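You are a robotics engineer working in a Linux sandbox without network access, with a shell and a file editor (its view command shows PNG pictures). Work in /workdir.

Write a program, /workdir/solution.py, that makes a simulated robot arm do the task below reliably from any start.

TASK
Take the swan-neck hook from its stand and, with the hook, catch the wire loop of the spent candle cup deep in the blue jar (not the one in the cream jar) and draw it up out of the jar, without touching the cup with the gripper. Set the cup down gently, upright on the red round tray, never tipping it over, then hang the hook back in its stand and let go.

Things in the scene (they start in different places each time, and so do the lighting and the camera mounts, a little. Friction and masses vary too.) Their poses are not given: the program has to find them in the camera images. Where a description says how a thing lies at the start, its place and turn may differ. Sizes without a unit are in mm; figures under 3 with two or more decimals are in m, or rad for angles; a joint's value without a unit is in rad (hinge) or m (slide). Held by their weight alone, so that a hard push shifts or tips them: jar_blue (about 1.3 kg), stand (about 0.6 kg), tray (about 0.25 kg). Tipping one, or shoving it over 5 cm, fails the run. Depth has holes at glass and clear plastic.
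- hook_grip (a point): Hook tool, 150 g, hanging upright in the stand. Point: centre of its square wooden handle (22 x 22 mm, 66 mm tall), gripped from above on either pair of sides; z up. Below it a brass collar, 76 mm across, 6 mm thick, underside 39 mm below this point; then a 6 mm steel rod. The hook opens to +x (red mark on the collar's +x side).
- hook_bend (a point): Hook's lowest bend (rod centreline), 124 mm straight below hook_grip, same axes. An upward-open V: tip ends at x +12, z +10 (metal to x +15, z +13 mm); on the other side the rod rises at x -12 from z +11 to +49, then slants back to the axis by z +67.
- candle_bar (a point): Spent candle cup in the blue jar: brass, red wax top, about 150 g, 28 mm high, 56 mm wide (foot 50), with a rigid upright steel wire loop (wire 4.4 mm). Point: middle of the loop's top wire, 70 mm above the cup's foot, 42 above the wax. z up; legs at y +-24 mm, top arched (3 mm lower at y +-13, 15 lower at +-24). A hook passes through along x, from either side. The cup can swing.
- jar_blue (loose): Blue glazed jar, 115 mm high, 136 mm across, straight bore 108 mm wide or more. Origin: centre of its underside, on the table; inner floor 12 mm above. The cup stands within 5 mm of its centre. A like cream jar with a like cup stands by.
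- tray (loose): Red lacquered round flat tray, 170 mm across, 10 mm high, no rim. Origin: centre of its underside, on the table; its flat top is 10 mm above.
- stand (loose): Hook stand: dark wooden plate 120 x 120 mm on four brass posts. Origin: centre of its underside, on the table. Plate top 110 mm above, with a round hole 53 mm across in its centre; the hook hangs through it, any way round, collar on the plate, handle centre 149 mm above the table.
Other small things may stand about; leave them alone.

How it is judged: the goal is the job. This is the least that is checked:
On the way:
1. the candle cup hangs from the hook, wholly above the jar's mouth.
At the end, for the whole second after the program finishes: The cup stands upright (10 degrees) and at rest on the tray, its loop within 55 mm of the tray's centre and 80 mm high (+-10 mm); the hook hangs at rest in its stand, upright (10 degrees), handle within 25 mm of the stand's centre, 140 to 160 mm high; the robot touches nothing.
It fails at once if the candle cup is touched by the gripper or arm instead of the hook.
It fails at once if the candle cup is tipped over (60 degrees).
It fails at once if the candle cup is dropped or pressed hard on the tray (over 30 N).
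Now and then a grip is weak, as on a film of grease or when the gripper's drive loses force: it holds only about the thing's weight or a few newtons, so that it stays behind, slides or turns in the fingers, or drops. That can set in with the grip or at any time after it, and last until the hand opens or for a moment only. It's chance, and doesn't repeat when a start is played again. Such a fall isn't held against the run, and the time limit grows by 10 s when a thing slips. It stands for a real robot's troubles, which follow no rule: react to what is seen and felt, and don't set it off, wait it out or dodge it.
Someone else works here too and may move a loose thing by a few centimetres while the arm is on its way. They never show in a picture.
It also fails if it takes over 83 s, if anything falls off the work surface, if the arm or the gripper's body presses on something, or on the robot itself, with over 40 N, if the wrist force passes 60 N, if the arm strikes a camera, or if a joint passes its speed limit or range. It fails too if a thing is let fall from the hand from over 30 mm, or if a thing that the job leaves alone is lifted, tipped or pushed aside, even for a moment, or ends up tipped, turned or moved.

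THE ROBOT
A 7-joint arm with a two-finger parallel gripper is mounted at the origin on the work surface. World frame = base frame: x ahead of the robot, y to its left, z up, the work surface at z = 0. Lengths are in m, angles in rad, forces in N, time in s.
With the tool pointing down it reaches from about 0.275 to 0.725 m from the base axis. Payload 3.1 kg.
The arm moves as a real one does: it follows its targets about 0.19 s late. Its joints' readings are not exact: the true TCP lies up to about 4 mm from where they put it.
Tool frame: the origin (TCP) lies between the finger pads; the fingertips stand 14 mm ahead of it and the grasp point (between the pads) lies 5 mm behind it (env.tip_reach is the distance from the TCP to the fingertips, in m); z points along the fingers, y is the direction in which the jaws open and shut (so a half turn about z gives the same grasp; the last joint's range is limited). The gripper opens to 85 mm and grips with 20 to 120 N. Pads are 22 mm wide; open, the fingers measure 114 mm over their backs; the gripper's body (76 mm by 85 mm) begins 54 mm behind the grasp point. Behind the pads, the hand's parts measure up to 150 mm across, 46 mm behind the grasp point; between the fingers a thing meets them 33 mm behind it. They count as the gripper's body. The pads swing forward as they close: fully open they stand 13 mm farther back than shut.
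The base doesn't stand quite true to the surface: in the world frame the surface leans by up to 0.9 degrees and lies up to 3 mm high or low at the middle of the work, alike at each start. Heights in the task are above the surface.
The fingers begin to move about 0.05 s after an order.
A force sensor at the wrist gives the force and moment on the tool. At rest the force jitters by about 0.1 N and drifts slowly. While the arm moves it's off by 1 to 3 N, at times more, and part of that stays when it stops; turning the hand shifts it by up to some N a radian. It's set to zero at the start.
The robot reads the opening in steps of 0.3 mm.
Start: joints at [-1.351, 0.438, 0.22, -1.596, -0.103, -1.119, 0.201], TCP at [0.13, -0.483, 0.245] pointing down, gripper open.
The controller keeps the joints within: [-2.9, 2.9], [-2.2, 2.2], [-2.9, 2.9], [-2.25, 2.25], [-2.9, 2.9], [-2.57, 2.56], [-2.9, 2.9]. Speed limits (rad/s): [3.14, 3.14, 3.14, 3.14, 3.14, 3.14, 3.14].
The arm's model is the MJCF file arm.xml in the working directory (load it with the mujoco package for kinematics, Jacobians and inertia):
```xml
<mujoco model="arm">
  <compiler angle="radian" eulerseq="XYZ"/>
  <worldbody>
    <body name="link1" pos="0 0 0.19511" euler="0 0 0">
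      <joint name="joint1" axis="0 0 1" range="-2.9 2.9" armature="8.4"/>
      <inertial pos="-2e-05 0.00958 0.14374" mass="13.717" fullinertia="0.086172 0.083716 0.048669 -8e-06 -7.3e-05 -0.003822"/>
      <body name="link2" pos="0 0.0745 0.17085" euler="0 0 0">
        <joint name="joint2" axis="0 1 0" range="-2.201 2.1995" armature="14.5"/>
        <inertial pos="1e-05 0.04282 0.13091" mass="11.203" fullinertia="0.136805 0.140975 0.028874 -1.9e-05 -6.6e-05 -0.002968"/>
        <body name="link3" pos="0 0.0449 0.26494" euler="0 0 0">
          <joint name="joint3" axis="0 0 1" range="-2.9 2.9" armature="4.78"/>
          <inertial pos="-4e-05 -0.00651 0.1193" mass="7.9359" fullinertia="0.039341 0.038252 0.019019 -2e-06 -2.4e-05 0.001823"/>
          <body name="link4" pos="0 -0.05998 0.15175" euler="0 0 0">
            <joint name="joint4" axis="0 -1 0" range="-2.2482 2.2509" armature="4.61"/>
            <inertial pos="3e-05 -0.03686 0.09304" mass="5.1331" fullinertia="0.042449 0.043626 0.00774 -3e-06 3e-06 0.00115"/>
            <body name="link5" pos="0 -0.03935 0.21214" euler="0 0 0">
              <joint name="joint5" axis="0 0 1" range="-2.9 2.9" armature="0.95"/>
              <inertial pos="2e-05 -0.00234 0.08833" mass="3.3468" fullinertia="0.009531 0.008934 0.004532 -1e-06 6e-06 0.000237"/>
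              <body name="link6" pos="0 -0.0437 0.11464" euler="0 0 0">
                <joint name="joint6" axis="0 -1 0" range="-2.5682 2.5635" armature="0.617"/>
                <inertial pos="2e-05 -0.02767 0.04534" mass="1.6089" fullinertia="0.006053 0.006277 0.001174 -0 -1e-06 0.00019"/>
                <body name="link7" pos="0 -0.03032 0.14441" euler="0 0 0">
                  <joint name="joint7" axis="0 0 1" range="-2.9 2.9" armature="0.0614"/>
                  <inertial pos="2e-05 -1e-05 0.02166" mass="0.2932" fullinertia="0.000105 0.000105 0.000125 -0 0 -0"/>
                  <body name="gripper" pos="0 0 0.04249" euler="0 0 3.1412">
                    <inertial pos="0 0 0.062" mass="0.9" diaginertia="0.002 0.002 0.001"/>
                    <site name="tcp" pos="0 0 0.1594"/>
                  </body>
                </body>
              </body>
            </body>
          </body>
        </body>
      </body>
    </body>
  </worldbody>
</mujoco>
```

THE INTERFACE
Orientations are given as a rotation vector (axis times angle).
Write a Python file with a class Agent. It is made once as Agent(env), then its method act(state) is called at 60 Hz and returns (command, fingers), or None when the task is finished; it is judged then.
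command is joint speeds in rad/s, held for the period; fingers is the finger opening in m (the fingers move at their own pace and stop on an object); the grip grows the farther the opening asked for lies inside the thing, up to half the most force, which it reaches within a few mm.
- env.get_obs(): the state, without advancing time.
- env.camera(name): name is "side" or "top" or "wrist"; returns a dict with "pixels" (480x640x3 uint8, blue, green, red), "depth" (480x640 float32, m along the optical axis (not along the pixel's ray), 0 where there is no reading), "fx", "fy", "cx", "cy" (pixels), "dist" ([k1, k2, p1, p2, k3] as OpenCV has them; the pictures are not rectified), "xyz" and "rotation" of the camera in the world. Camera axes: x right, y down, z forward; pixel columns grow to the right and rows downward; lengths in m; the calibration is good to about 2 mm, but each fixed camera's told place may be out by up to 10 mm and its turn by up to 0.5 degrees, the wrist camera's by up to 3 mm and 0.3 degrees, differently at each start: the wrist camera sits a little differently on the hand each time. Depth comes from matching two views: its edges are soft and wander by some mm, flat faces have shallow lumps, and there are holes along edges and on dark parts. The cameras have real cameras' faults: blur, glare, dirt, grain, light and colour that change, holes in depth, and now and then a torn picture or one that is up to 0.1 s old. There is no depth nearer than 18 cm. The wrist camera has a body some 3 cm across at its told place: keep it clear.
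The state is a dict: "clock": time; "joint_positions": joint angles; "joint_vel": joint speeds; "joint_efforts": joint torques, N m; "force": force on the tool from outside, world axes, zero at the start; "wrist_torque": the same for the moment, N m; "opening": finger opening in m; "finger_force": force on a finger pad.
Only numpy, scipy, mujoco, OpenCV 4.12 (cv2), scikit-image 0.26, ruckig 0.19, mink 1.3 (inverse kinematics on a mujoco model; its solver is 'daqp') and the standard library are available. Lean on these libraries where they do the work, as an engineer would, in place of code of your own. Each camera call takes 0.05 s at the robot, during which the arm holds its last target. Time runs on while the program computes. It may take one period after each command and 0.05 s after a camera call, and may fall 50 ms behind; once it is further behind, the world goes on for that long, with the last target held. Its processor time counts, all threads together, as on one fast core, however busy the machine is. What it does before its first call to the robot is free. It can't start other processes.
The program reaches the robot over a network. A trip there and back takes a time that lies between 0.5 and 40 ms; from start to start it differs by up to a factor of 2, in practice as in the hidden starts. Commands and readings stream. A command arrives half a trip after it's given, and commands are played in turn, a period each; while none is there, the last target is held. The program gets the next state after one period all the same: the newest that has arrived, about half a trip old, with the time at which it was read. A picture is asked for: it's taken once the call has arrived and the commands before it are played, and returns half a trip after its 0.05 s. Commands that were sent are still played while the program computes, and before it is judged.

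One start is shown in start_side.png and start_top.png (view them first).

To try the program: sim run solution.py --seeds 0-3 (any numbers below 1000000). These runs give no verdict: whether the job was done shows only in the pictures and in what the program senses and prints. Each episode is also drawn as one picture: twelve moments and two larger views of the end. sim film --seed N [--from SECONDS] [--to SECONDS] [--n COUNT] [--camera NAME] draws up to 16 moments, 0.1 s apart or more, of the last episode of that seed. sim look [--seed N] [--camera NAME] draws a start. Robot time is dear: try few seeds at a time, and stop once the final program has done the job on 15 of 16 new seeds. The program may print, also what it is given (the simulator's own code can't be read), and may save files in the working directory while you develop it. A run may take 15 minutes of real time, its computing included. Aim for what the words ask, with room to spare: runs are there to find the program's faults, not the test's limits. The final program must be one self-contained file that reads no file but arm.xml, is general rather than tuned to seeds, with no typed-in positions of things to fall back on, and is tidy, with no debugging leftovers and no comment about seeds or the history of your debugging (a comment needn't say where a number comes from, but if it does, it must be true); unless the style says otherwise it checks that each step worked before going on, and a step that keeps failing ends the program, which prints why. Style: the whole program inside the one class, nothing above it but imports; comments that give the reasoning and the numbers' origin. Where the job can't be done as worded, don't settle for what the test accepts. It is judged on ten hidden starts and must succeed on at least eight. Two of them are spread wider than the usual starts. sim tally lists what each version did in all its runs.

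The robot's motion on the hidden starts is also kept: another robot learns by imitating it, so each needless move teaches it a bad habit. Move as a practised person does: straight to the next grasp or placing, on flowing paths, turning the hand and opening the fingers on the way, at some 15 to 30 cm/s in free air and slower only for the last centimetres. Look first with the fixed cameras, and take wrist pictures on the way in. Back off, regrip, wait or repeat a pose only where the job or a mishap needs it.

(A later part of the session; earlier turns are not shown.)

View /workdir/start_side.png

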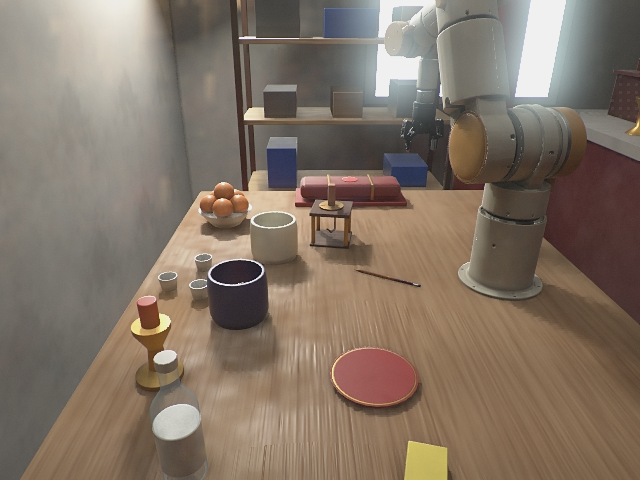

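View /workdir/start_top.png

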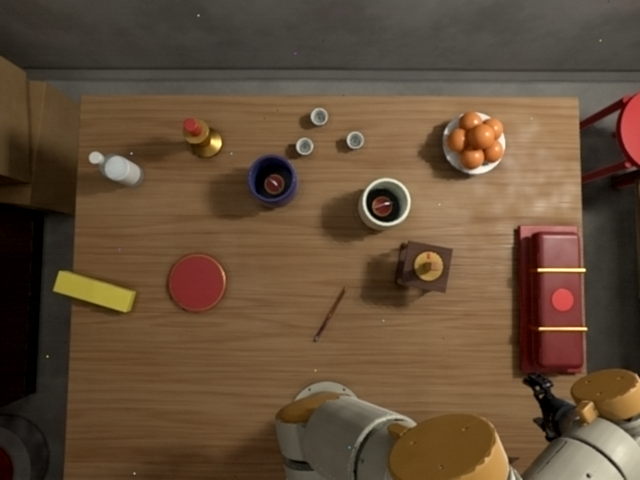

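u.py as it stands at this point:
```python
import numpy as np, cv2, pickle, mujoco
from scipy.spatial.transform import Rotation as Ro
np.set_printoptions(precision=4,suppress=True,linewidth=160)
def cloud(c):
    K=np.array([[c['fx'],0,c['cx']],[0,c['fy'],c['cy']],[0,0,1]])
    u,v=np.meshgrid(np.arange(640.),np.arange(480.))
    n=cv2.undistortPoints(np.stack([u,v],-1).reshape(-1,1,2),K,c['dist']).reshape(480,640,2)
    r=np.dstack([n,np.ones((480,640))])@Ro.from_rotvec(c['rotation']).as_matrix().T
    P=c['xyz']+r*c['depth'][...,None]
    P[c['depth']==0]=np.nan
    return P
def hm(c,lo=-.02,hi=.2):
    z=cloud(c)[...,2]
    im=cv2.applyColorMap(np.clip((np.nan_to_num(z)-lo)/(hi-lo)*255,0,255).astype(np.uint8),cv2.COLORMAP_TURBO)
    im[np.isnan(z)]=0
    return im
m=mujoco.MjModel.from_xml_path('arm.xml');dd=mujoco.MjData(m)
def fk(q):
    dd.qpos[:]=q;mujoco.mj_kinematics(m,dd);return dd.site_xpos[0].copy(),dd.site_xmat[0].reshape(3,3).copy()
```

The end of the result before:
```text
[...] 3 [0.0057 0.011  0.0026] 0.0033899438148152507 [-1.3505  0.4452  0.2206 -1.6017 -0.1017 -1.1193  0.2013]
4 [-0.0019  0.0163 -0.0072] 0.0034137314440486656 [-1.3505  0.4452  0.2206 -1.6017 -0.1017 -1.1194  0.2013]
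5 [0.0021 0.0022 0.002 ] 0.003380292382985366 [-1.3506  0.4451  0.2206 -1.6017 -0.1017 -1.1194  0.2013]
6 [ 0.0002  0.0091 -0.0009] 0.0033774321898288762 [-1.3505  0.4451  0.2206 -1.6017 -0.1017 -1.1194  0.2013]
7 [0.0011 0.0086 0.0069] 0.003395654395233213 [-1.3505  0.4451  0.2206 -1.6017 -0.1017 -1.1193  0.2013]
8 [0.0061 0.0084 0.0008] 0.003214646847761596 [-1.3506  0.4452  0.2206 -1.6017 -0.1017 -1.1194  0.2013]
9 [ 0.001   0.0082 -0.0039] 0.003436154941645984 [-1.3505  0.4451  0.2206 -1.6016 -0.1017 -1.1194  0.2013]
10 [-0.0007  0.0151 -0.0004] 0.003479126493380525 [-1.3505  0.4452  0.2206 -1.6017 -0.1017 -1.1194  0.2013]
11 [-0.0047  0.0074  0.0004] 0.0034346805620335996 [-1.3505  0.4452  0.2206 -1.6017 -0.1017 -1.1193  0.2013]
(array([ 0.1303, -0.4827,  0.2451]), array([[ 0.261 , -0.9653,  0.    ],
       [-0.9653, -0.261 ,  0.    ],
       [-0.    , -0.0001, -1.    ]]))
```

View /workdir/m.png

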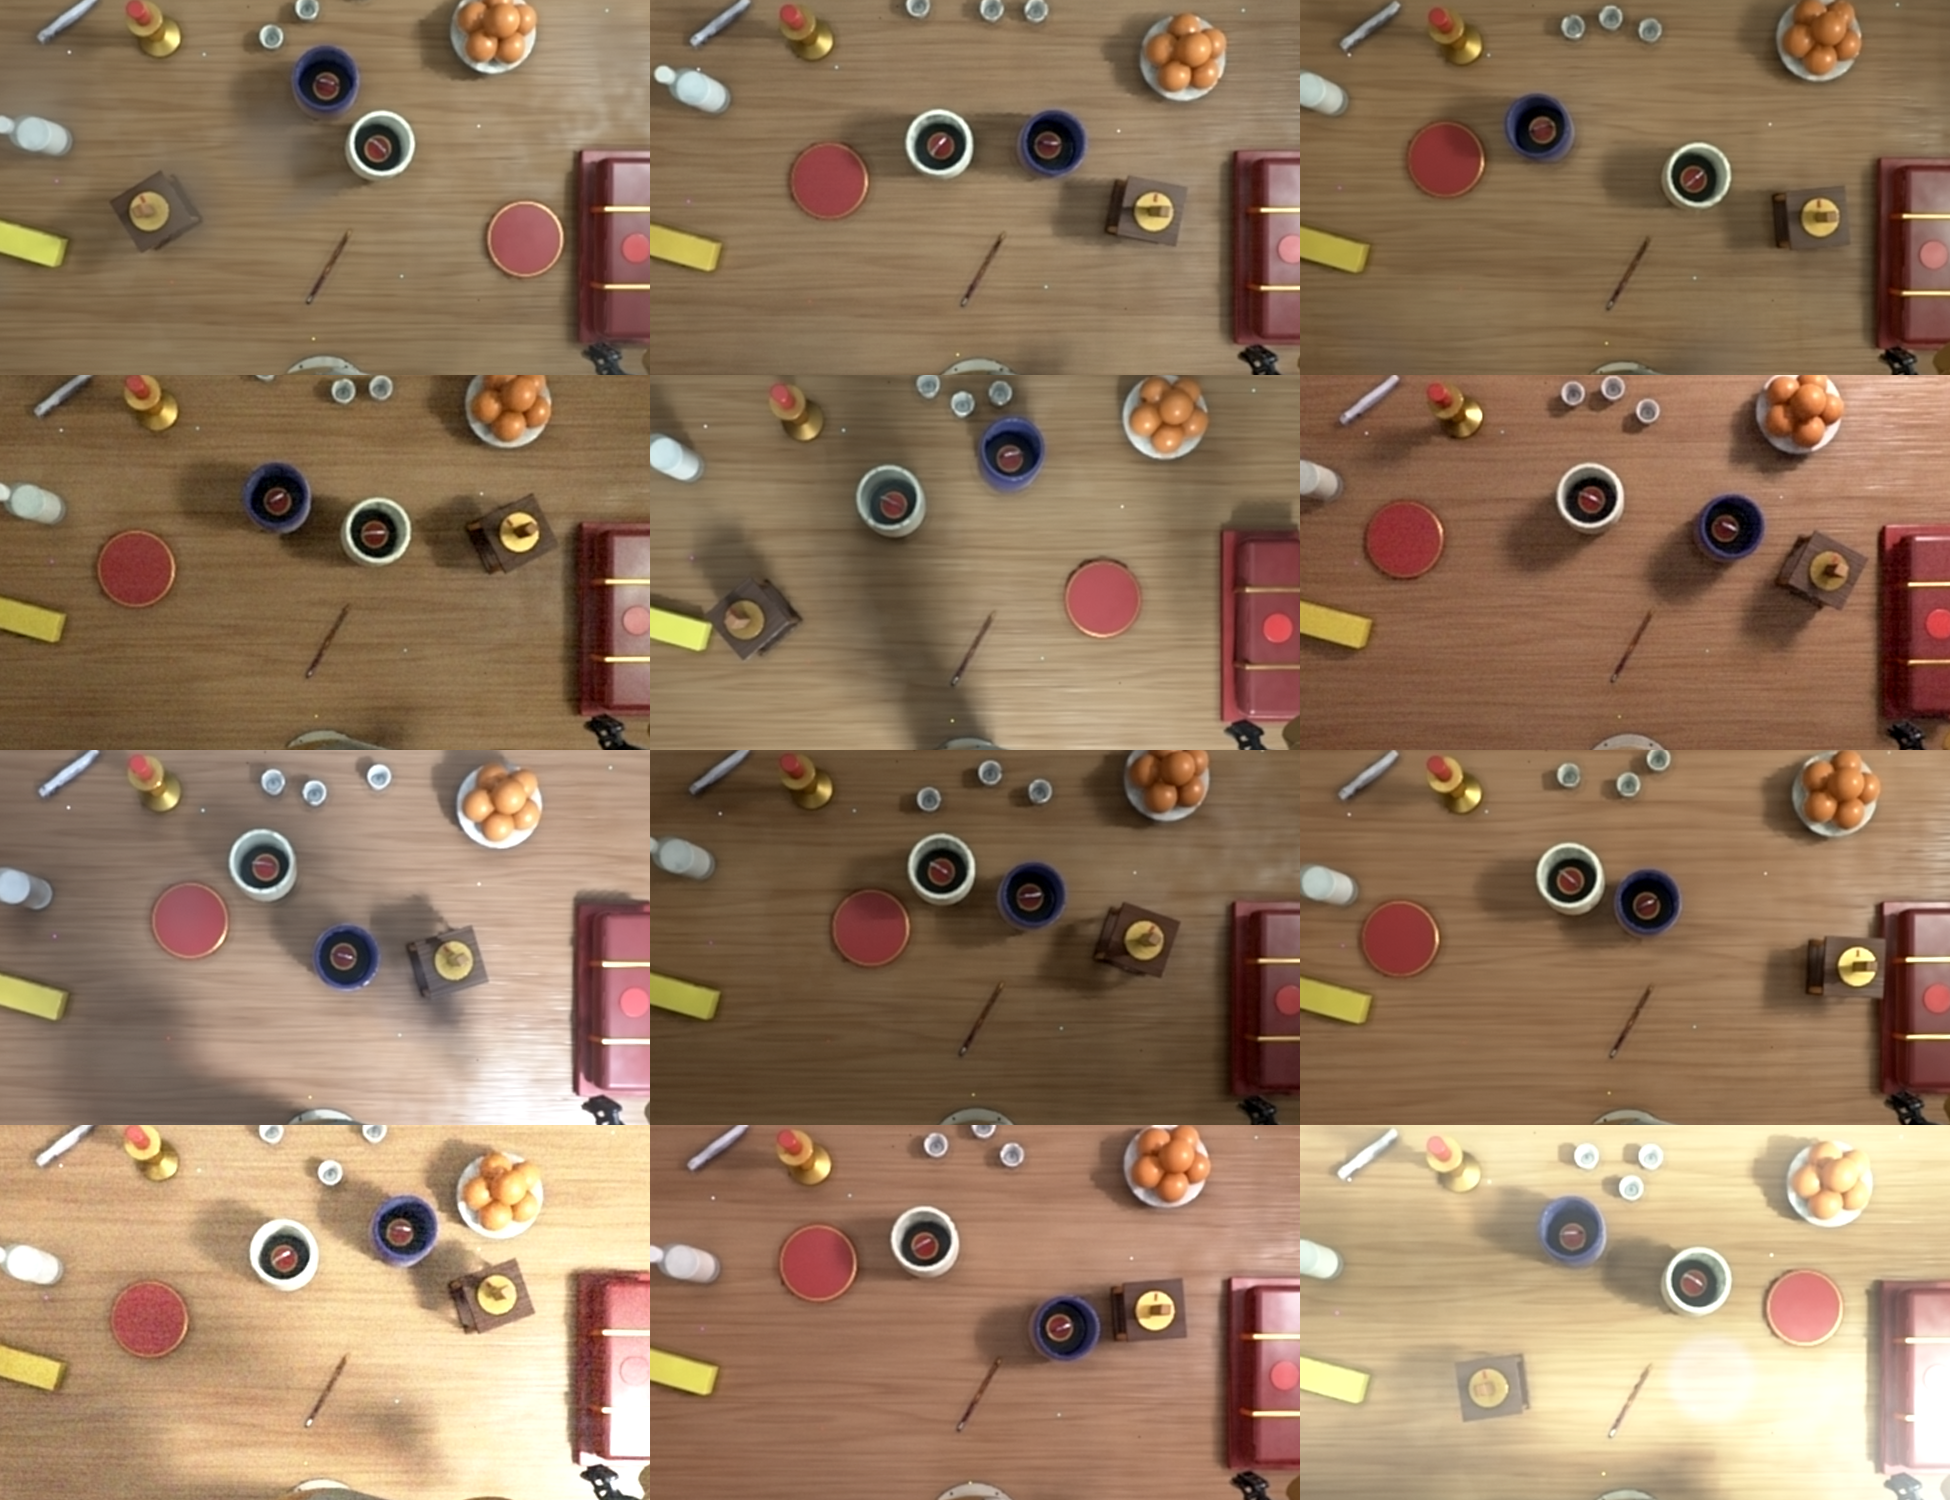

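```bash
cd /workdir; cat > v0.py <<'E'
import cv2, mink, mujoco, numpy as np, ruckig, pickle, time, os
from scipy.spatial.transform import Rotation
class Agent:
    DT=1/60
    def __init__(self, env):
        self.env=env
        self.model=mujoco.MjModel.from_xml_path('arm.xml'); self.data=mujoco.MjData(self.model)
        self.config=mink.Configuration(self.model)
        self.task=mink.FrameTask('tcp','site',position_cost=1.,orientation_cost=.3)
        self.posture=mink.PostureTask(self.model,cost=[0,0,.01,0,.01,0,0],gain=.02)
        self.posture.set_target(np.zeros(7))
        self.limits=[mink.ConfigurationLimit(self.model),mink.VelocityLimit(self.model,{f'joint{i}':2.2 for i in range(1,8)})]
        self.otg=ruckig.Ruckig(4,self.DT); self.inp=ruckig.InputParameter(4); self.out=ruckig.OutputParameter(4)
        self.rays={}; self.script=None; self.fingers=.085; self.log=[]; self.pics=[]
    def fk(self,q):
        self.data.qpos[:]=q; mujoco.mj_kinematics(self.model,self.data)
        return self.data.site_xpos[0].copy(),self.data.site_xmat[0].reshape(3,3).copy()
    def act(self,st):
        self.st=st
        if self.script is None:
            q=st['joint_positions']; self.config.update(q); p,R=self.fk(q)
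            self.inp.current_position=[np.hypot(*p[:2]),np.arctan2(p[1],p[0]),p[2],np.arctan2(R[1,0],R[0,0])]
            self.inp.target_position=self.inp.current_position
            self.inp.max_velocity=[.25,.55,.2,1.5]; self.inp.max_acceleration=[.8,1.6,.8,4]; self.inp.max_jerk=[5,10,5,25]
            self.script=self.job()
        try: next(self.script)
        except StopIteration:
            pickle.dump((self.log,self.pics),open(f'data/h{int(time.time()*10)%100000}.pkl','wb')); return None
        t=time.process_time()
        self.done=self.otg.update(self.inp,self.out)==ruckig.Result.Finished; self.out.pass_to_input(self.inp)
        r,a,z,yaw=self.out.new_position
        R=Rotation.from_euler('xz',[np.pi,yaw]).as_matrix()
        self.task.set_target(mink.SE3.from_rotation_and_translation(mink.SO3.from_matrix(R),np.array([r*np.cos(a),r*np.sin(a),z])))
        v=mink.solve_ik(self.config,[self.task,self.posture],self.DT,'daqp',damping=1e-6,limits=self.limits)
        self.config.integrate_inplace(v,self.DT)
        self.log.append((st,self.config.q.copy(),time.process_time()-t))
        return v,self.fingers
    def shot(self,n,tag):
        c=self.env.camera(n); c['tag']=tag; c['st']=self.st; c['st2']=self.env.get_obs(); self.pics.append(c); return c
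    def cloud(self,c):
        K=np.array([[c['fx'],0,c['cx']],[0,c['fy'],c['cy']],[0,0,1]])
        u,v=np.meshgrid(np.arange(640.),np.arange(480.))
        n=cv2.undistortPoints(np.stack([u,v],-1).reshape(-1,1,2),K,c['dist']).reshape(480,640,2)
        r=np.dstack([n,np.ones((480,640))])@Rotation.from_rotvec(c['rotation']).as_matrix().T
        return c['xyz']+r*c['depth'][...,None]
    def go(self,p,yaw,tag,n=0):
        self.inp.target_position=[np.hypot(*p[:2]),np.arctan2(p[1],p[0]),p[2],yaw]
        yield
        k=0
        while not self.done:
            if n and self.out.trajectory.duration-self.out.time<.6 and k%12==0: self.shot('wrist',tag+'_mv')
            k+=1
            yield
        for _ in range(25): yield
        self.shot('wrist',tag)
    def job(self):
        c=self.shot('top','top'); P=self.cloud(c); im=cv2.GaussianBlur(c['pixels'],(5,5),0).astype(float)
        ok=(P[...,0]>.2)&(P[...,0]<.68)&(np.abs(P[...,1])<.5)
        def best(m,s):
            f=cv2.GaussianBlur((m&ok).astype(np.float32),(0,0),s); i=np.unravel_index(f.argmax(),f.shape)
            w=np.zeros(m.shape,bool); w[i[0]-35:i[0]+35,i[1]-35:i[1]+35]=1
            return P[m&w].mean(0)
        z=P[...,2]
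        stand=best((z>.1)&(z<.2),12)
        jar=best((z>.07)&(z<.13)&(im[...,0]>im[...,2]*1.15),20)
        tray=best((np.abs(z)<.03)&(im[...,2]>im[...,1]*1.55)&(im[...,0]>.9*im[...,1]),15)
        print(stand,jar,tray)
        yield from self.go([*stand[:2],.28],0,'stand',1)
        yield from self.go([*stand[:2],.23],0,'stand2')
        yield from self.go([jar[0]-.027,jar[1],.28],0,'jar',1)
        yield from self.go([*tray[:2],.30],0,'tray',1)
E
sim run v0.py --seeds 9-11; ls data
```

```text
seed 9: ran (9.76 s, 0.07 s of it while the program computed)
  peaks (forces smoothed over 0.04 s; joint_speed as a share of its limit): {'wrist_N': 1.96, 'joint_speed': 0.2}
  printed:
    [ 0.51155591 -0.34113251  0.11007747] [ 0.63511864 -0.16481087  0.08732865] [0.46706138 0.38270919 0.01024214]
seed 10: ran (9.7 s, 0.12 s of it while the program computed)
  peaks (forces smoothed over 0.04 s; joint_speed as a share of its limit): {'wrist_N': 1.96, 'joint_speed': 0.25}
  printed:
    [ 0.47890736 -0.35613463  0.11106896] [ 0.4467442  -0.20921419  0.08364171] [0.58637086 0.34065139 0.015795  ]
seed 11: ran (12.19 s, 0.07 s of it while the program computed)
  peaks (forces smoothed over 0.04 s; joint_speed as a share of its limit): {'wrist_N': 1.8, 'joint_speed': 0.3}
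  printed:
    [0.32511604 0.27138438 0.11781663] [0.64945933 0.1076428  0.08875599] [ 0.50302016 -0.38769283  0.00754946]
seed 9 drawn, picture: /workdir/pics/film_15_9.png
seed 10 drawn, picture: /workdir/pics/film_15_10.png
seed 11 drawn, picture: /workdir/pics/film_15_11.png
3 run
h38375.pkl
h38383.pkl
h38401.pkl
s0.pkl
s1.pkl
s10.pkl
s11.pkl
s2.pkl
s3.pkl
s4.pkl
s5.pkl
s6.pkl
s7.pkl
s8.pkl
s9.pkl
```

```bash
cd /workdir; cat > t2.py <<'E'
from u import *
import glob
for j,f in enumerate(sorted(glob.glob('data/h*'))):
    log,pics=pickle.load(open(f,'rb'))
    ps=[c for c in pics if c['tag'] in('stand','stand2','jar','tray')]
    cv2.imwrite(f'm{j}.png',np.vstack([np.hstack([ps[k]['pixels'] for k in (0,1,2)]),np.hstack([hm(ps[k]) for k in (0,1,2)])]))
    for c in pics[1:]:
        off=np.array([0.0791,-0.0221,-0.1285])
        a=fk(c['st']['joint_positions']);b=fk(c['st2']['joint_positions'])
        P=cloud(c);z=P[...,2];
        print(c['tag'],round(c['st']['clock'],3),round(c['st2']['clock'],3),(c['xyz']-a[0]-a[1]@off)*1e3,(c['xyz']-b[0]-b[1]@off)*1e3,np.nanmedian(z[np.abs(z)<.02]),np.nanmedian(z[np.abs(z-.11)<.015]),c['st']['force'])
    print('ik ms',np.mean([l[2] for l in log])*1e3)
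    for l in log[::40]:
        print(round(l[0]['clock'],2),(l[0]['joint_positions']-l[1])*1e3,(fk(l[0]['joint_positions'])[0]-fk(l[1])[0])*1e3,l[0]['force'],l[1])
E
python t2.py
```

View /workdir/m0.png

View /workdir/m2.png

```text
stand_mv 1.342 1.408 [2.4199 1.8594 0.2637] [-17.0972 -13.5426  -1.3699] -0.003022569001855435 0.10801761823135686 [-0.1176 -0.1312  0.7395]
stand_mv 1.608 1.675 [1.7031 1.7125 0.2482] [-12.6906 -12.8059  -1.3898] -0.002380892569136761 0.10796400301705208 [-1.0607 -1.1357  0.2732]
stand_mv 1.875 1.942 [0.9336 0.8974 0.2404] [-6.5799 -5.9413 -1.2709] -0.0021704047004744154 0.10791279014359612 [-0.5181  0.1562  0.3302]
stand 2.458 2.525 [-0.0194 -0.0503  0.0622] [-0.1544 -0.1708  0.054 ] -0.0021199271464034664 0.10788598185475692 [-0.0228 -0.3602 -0.1931]
stand2 3.642 3.7 [-0.0419 -0.05    0.0384] [-0.0224 -0.0639  0.1704] -0.002143838415304522 0.10783938692724018 [ 0.1104 -0.2202  0.078 ]
jar_mv 4.117 4.175 [-0.2721  1.4169  0.7374] [ 2.0917 -9.8092 -3.7463] -0.0018709896442600238 0.10795710746779374 [ 1.305  -0.9658 -0.506 ]
jar_mv 4.375 4.433 [-0.8905  1.6875  0.5383] [  5.5718 -11.1503  -2.9025] -0.0013863382901762589 0.10823391115787379 [ 0.2896 -1.1628 -0.8107]
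jar_mv 4.633 4.692 [-0.7185  1.3888  0.5274] [ 3.8972 -8.5031 -2.8103] -0.0009111529986064737 0.10853090133238641 [-0.2782 -1.0907  0.0396]
jar 5.292 5.35 [-0.0476 -0.0101  0.0677] [ 0.0344 -0.2509  0.0007] -0.0006148141887393488 0.10861923097177928 [-0.0786 -0.5368 -0.1176]
tray_mv 7.167 7.233 [-0.0495  2.9363  0.1225] [  0.4865 -21.1665  -0.4055] 0.0030301996018002875 0.1135456253401329 [ 0.0945 -1.2232 -1.4296]
tray_mv 7.433 7.5 [-0.3234  2.395   0.1275] [  2.0388 -17.8424  -0.5739] 0.0038179377817630644 0.11029269607786779 [-0.0404 -2.0678 -0.6356]
tray_mv 7.7 7.767 [-0.0683  1.3219  0.1073] [-0.0422 -8.8734 -0.2027] 0.00427337842616915 0.10965822608361192 [ 0.044  -0.9068  0.5315]
tray 8.283 8.35 [-0.0227 -0.0731  0.052 ] [-0.0449 -0.1307  0.138 ] 0.004342997036921148 0.10849539514507611 [-0.1119 -0.4437  0.2443]
ik ms 0.2151552837837834
0.0 [ -3.9161   8.6426   5.2114  15.2048  -0.1146 -20.1906  -0.4985] [ 0.0072 -0.0105 -0.0222] [0. 0. 0.] [-1.3466  0.4365  0.2154 -1.6169 -0.1016 -1.0992  0.2018]
0.79 [-127.0952  -45.2357   26.6257  -70.6889  -13.8348   41.4695  106.2667] [-56.9468 -16.6538   1.4581] [-0.9577  0.121  -1.2621] [-1.0271  0.5414  0.0966 -1.3961 -0.0532 -1.2067 -0.0975]
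1.52 [-89.8564 -38.3636  10.8871 -61.0244  -6.3778  39.4     85.8666] [-38.328  -30.6694   2.0495] [ 0.5275 -0.5332 -0.4286] [-0.6363  0.6557  0.0447 -1.1463 -0.028  -1.3401 -0.4335]
2.33 [ -4.4206 -10.2395   4.6853   1.0593  -5.037    2.1519   3.2847] [ 1.0801 -2.9792  6.3189] [-0.2041 -0.37   -0.0736] [-0.5586  0.7051  0.0204 -1.0371 -0.0134 -1.3996 -0.5404]
3.06 [ -1.4029 -22.1634   2.0508  44.9141  -2.693  -55.3495   0.957 ] [ 2.1969 -2.2845 27.3369] [ 0.2002 -0.3267 -0.5235] [-0.5533  0.7391  0.0088 -1.1267 -0.0062 -1.2758 -0.5446]
3.78 [-2.3611 -4.9742 -0.0509  8.4893 -1.8505  0.0394 -1.3771] [ 2.6141 -3.9993  5.7782] [ 0.0961 -0.364   0.2276] [-0.5491  0.7396  0.0039 -1.1307 -0.0028 -1.2713 -0.5449]
4.57 [-49.7996  73.081   -0.7781  97.5636  -1.375  -13.4842 -51.9205] [ 19.2435 -35.2725  -6.0169] [-0.3802 -1.5792  0.0285] [-0.3661  0.427   0.0006 -1.5385 -0.0003 -1.176  -0.3651]
5.29 [-1.1391 -6.0139 -1.2422  6.434  -1.1764  1.7375 -0.2847] [ 3.1433 -2.7212  4.9516] [-0.0786 -0.5368 -0.1176] [-0.3473  0.4023  0.0002 -1.5547 -0.0001 -1.1846 -0.3466]
6.02 [-103.7166  -56.4579   -2.1543  -78.3344   -0.3154   36.052  -102.1489] [-32.8894 -49.3833   4.6418] [-0.4925  0.1788  0.3073] [-0.1229  0.5258  0.0012 -1.3374 -0.0006 -1.2783 -0.1212]
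6.68 [-107.782   -63.5388   -2.1411 -101.2711    0.29     50.2612 -107.6923] [-12.8611 -67.0496   4.4571] [ 1.1286 -1.6953 -0.6411] [ 0.2317  0.6991  0.0018 -1.015  -0.0012 -1.4274  0.2336]
7.42 [ -81.9461  -84.6657   -2.658  -157.0195    0.6787   82.2138  -81.1824] [  8.6901 -58.0132   4.2608] [ 0.4304 -1.7378  0.0265] [ 0.5719  0.9375  0.0023 -0.5361 -0.0018 -1.668   0.5735]
8.22 [-0.1391 -8.6358 -0.8469  3.4268  0.3117  1.0123 -0.1159] [1.6503 0.7347 7.0555] [-0.4356 -0.288   0.1986] [ 0.6057  1.0204  0.0014 -0.3579 -0.0012 -1.7633  0.6066]
stand_mv 1.35 1.417 [2.5038 1.7602 0.2566] [-17.7815 -12.9096  -1.285 ] 0.00027115980525491135 0.11106337397978833 [ 0.7813 -0.1388 -0.2722]
stand_mv 1.617 1.683 [1.8409 1.691  0.253 ] [-14.245  -13.3056  -1.3035] 0.0006391245217443886 0.11105373981061825 [-1.5711 -1.0432 -0.0727]
stand_mv 1.883 1.95 [1.3345 1.456  0.2441] [ -9.7828 -10.3373  -1.3057] 0.0009765911968246943 0.11113379339963964 [-0.554   0.2749  0.232 ]
stand 2.567 2.633 [-0.0134 -0.0308  0.0716] [-0.1684 -0.207   0.0486] 0.0010893109094846087 0.11092097814754526 [-0.5688  0.4634 -0.0883]
stand2 3.75 3.817 [-0.0353 -0.0466  0.0416] [-0.0155 -0.0684  0.2038] 0.0010558490060247894 0.11088242829887135 [-0.3958  0.2568 -0.0457]
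jar_mv 4.433 4.5 [1.2672 2.2018 0.5188] [ -9.2366 -16.6343  -3.2   ] 0.0015177374851000347 0.11083169412880461 [-0.5496  0.3476 -0.5575]
jar_mv 4.7 4.758 [0.8576 1.9841 0.4415] [ -5.4574 -12.7288  -2.4295] 0.0022204338839632576 0.11055666309674322 [-0.4888 -1.2205 -0.1814]
jar_mv 4.958 5.017 [0.3545 0.8789 0.4385] [-2.3094 -5.0957 -2.3033] 0.0029367222336180165 0.11062246919776825 [-0.8687  0.5955 -0.1868]
jar 5.517 5.575 [-0.0311 -0.0363  0.0857] [-0.0876 -0.2159  0.011 ] 0.0031698841189969074 0.11047262819281989 [-0.4364  0.2405  0.0602]
tray_mv 7.392 7.45 [-1.4622  2.3645  0.1362] [  8.7356 -14.4038  -0.416 ] 0.007429422716580536 0.11142921258894706 [-0.7735 -0.1118  0.776 ]
tray_mv 7.65 7.708 [-1.2539  1.547   0.0946] [ 7.2067 -9.4007 -0.1965] 0.0076221036808613585 0.10834876344941424 [-0.2472 -0.3776  0.1652]
tray_mv 7.908 7.967 [-0.465   0.3411  0.1592] [ 2.1813 -2.0032 -0.5474] 0.00767684413159514 0.10503150719570467 [-0.6679  0.5244 -0.6114]
tray 8.4 8.458 [-0.0499 -0.0324  0.0583] [ 0.0529 -0.1854  0.0103] 0.007663426193980333 0.10521713804041516 [-0.4383  0.351  -0.4338]
ik ms 0.17750990687361384
0.0 [ -3.9106   8.6007   5.2075  15.132   -0.1244 -20.1038  -0.4861] [ 0.0071 -0.0104 -0.0221] [0. 0. 0.] [-1.3466  0.4365  0.2154 -1.6168 -0.1016 -1.0993  0.2018]
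0.8 [-127.0947  -49.2206   26.7296  -76.9856  -13.6861   43.6286   91.3166] [-57.9852 -15.3558   1.7213] [-1.2439  0.3569 -0.0246] [-1.0271  0.5516  0.0963 -1.3811 -0.0539 -1.2114 -0.0692]
1.53 [-93.9106 -42.3084  10.9588 -68.6171  -6.3875  42.7037  68.9141] [-41.3944 -32.1707   2.1578] [ 0.2332  0.2033 -0.5934] [-0.6325  0.6819  0.0443 -1.1047 -0.0285 -1.3556 -0.3491]
2.33 [ -5.2464 -11.3061   4.8156  -2.487   -5.2292   4.8742   5.5561] [ 0.5685 -3.2483  5.9771] [-0.4503  0.4032 -0.2534] [-0.5091  0.7569  0.0203 -0.9404 -0.0141 -1.4444 -0.4921]
3.07 [ -1.2633 -22.5453   1.6924  60.1527  -3.0346 -66.6592   0.8621] [ 3.026  -2.913  33.1738] [-0.6407 -0.412   0.1755] [-0.5043  0.7811  0.0088 -1.0201 -0.0064 -1.3404 -0.4962]
3.73 [-0.6612 -8.0427  0.159   6.2152 -2.0384 -0.5565  0.4768] [ 2.6255 -2.5878  7.0511] [-0.228   0.0069 -0.2   ] [-0.5021  0.7898  0.0039 -1.037  -0.0029 -1.3148 -0.4982]
4.53 [-71.6484  -9.9601   0.2069 -24.0901  -1.0234  29.0198 -75.1082] [-15.8734 -41.9979  -1.5123] [0.0848 1.1183 0.8756] [-0.2752  0.7988  0.0021 -0.9204 -0.0015 -1.4224 -0.2731]
5.32 [-2.5731 -7.4869 -0.8885  3.5379 -1.3815  1.7464 -1.0896] [ 1.8079 -2.9067  6.0874] [-0.3308  0.1265 -0.201 ] [-0.1794  0.8105  0.0011 -0.8422 -0.0008 -1.4889 -0.1781]
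6.04 [-87.286    6.5945  -1.3368  18.5126  -1.3515  -4.0169 -83.3579] [ -5.1988 -55.4008   2.1962] [ 0.235  -0.7969 -0.6753] [-0.0511  0.7926  0.0005 -0.8642 -0.0003 -1.4848 -0.0503]
6.71 [-109.8129    4.4813   -0.6935   18.0515   -1.2982   -6.9986 -111.221 ] [ 15.7347 -66.6092   3.3093] [ 0.3252  0.4426 -0.4255] [ 0.3169  0.7654  0.0002 -0.8967 -0.0001 -1.4795  0.3174]
7.38 [-108.7503    4.1325   -0.6643   17.5359   -1.3635   -6.6289 -110.1964] [ 37.7541 -55.2311   3.3874] [ 0.2154 -0.7617 -0.042 ] [ 0.6836  0.7389  0.0001 -0.9274 -0.     -1.4753  0.6841]
8.22 [-2.2498 -6.7044 -1.277   6.5815 -0.3606 -0.77   -0.8739] [3.1497 0.1292 6.368 ] [-0.3823  0.1888 -0.1568] [ 0.7759  0.7245 -0.     -0.9434  0.     -1.4737  0.7763]
stand_mv 3.75 3.808 [-1.0618  1.913   0.1491] [  6.2334 -11.8005  -0.4358] 0.0036500969953648654 0.11398331946313162 [ 0.1202  0.6304 -0.2764]
stand_mv 4.008 4.067 [-1.0515  1.455   0.1255] [ 6.1857 -9.1551 -0.3634] 0.004058023014782641 0.11423183958124508 [ 1.0672  0.2466 -0.3626]
stand_mv 4.267 4.325 [-0.7892  0.7829  0.1197] [ 4.1778 -4.3909 -0.3083] 0.004353190663387907 0.11433872997855865 [-0.0975  0.9078 -0.5841]
stand 4.875 4.933 [-0.0541 -0.0501  0.0581] [ 0.0725 -0.1338  0.0754] 0.004455236221023451 0.11442330650990631 [0.5619 0.1486 0.1841]
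stand2 6.05 6.108 [-0.0429 -0.058   0.0301] [-0.0439 -0.0607  0.1887] 0.0044710093482841495 0.1143214767350545 [ 0.207  -0.0456  0.2211]
jar_mv 7.125 7.183 [ 2.4321 -1.7973  0.3812] [-14.7352  10.7147  -1.8155] 0.003907760034455421 0.11336140042044993 [-0.5141  1.1056  0.2206]
jar_mv 7.383 7.442 [ 1.8002 -1.7003  0.3736] [-11.234    9.7623  -1.8981] 0.0034533829076173195 0.11649581528317571 [-0.6224  1.1656 -1.1439]
jar_mv 7.642 7.7 [ 0.7554 -0.8089  0.3139] [-4.1654  3.8262 -1.4652] 0.00311383200405424 0.11519895901955379 [0.4464 0.0637 0.3087]
jar 8.167 8.225 [-0.0174 -0.1078  0.0745] [-0.1185  0.1389 -0.0399] 0.003024030817605605 0.11502140051623289 [ 0.38   -0.0011  0.2389]
tray_mv 9.642 9.7 [-1.0862 -2.7724  0.1494] [ 6.4924 16.1526 -0.4474] -7.537810600544148e-05 0.10570349988452976 [ 1.081   0.3003 -0.3803]
tray_mv 9.9 9.958 [-1.1827 -2.2177  0.1442] [ 7.4874 13.7645 -0.4461] -0.0006540463828010323 0.1060727962542507 [0.5359 0.515  0.0934]
tray_mv 10.158 10.217 [-1.0909 -1.6437  0.1454] [ 6.2252  9.2697 -0.4377] -0.0011513858687585699 0.11174456386247092 [0.7193 0.8648 0.5864]
tray 10.833 10.892 [-0.0535 -0.0801  0.0594] [0.0578 0.091  0.0544] -0.0014420495262192912 0.11010421291996103 [0.213  0.0207 0.0925]
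ik ms 0.15399705666666522
0.0 [ -3.9078   8.6579   5.2074  15.2279  -0.1243 -20.1967  -0.4919] [ 0.0093 -0.018  -0.0222] [0. 0. 0.] [-1.3466  0.4365  0.2154 -1.6169 -0.1016 -1.0992  0.2018]
0.8 [-128.3129   -2.8371   26.4573   -1.3128  -14.9946    2.097   -31.0779] [-46.5955 -27.2788   0.467 ] [ 0.2697 -0.8143 -0.0643] [-1.025   0.4393  0.098  -1.5987 -0.0466 -1.1059  0.2015]
1.47 [-120.8142    0.8846   12.0471    9.5481   -7.7417    7.0277  -41.8881] [-30.208  -44.7032   2.1771] [ 0.6043 -1.1947 -0.6123] [-0.6195  0.4227  0.0456 -1.6085 -0.0209 -1.1108  0.3256]
2.13 [-116.2429    2.7474    5.3285   13.0499   -4.3306    7.0187  -44.9192] [-11.1406 -51.4573   2.5797] [ 0.7217 -0.4972  0.4194] [-0.2334  0.3973  0.0219 -1.6289 -0.0094 -1.1155  0.4625]
2.8 [-114.2392    3.4754    2.2123   13.8604   -2.8144    7.2614  -46.2973] [  8.0461 -50.7176   2.6429] [ 1.9476 -1.5677  0.5841] [ 0.1439  0.3677  0.0111 -1.6531 -0.0044 -1.1208  0.6053]
3.47 [-113.3395    3.6757    0.7345   14.0177   -2.1476    7.5964  -46.9395] [ 25.2175 -43.2325   2.7078] [ 0.7863 -0.2571  1.7237] [ 0.5174  0.336   0.0063 -1.6784 -0.0023 -1.1272  0.7507]
4.25 [-45.1342   2.4478   0.2574  12.9844  -1.9215   7.6094   7.5462] [18.5228 -9.2224  2.9952] [-0.151   1.2042 -0.5516] [ 0.8166  0.3034  0.0039 -1.7034 -0.0013 -1.1348  0.8296]
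5.03 [-0.9085 -8.6017 -0.5453  8.353  -1.1154 -3.7529  0.2053] [2.9882 1.7963 6.2232] [0.4919 0.0679 0.1829] [ 0.8219  0.302   0.0018 -1.7073 -0.0006 -1.1323  0.8243]
5.7 [ -0.4349 -13.4379  -0.3301  11.2676  -1.434  -12.7888   0.0756] [2.7289 1.8405 8.8747] [-0.2104 -0.5884 -0.4406] [ 0.8228  0.3604  0.0007 -1.7922 -0.0003 -0.989   0.824 ]
6.42 [ 57.0958 -44.6864  -0.5655 -81.9553  -0.5566  48.6721  49.1627] [-29.0931   5.4171  -3.4258] [-1.3228  0.6128 -0.7419] [ 0.7624  0.4025  0.0006 -1.6922 -0.0003 -1.0469  0.7634]
7.09 [ 124.0827  -96.4114   -1.3501 -185.5385    0.1455   99.8745  117.7394] [-56.7457  49.4473  -4.1022] [-0.3102  0.2113  0.5608] [ 0.3763  0.6784  0.0017 -1.1346 -0.0011 -1.3285  0.3782]
7.93 [ 3.8464 -7.0602 -0.7722 -1.0595  0.0896  4.613   1.7091] [1.3185 2.4938 4.2015] [-0.2243  0.1214  0.2787] [ 0.2562  0.8157  0.0014 -0.8321 -0.001  -1.4938  0.2576]
8.66 [78.8593 -8.6017  0.5144 -1.4614 -0.1742  6.8312 75.378 ] [-2.5827 50.369   4.9157] [0.3641 1.4405 0.812 ] [ 0.1472  0.8173  0.0007 -0.8162 -0.0005 -1.5081  0.148 ]
9.32 [109.1873  -8.7725  -0.7112  -2.067   -0.635    7.2535 110.9434] [19.3401 66.1789  5.0225] [0.3544 1.2979 0.0292] [-0.2193  0.8201  0.0003 -0.7896 -0.0002 -1.5319 -0.2186]
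10.11 [64.2229 -8.9187 -1.2955 -1.4763 -0.6025  6.4404 67.5124] [24.7101 31.7634  5.3887] [1.4322 1.0691 0.1878] [-0.5529  0.8235  0.0002 -0.7617 -0.0001 -1.5564 -0.5524]
```

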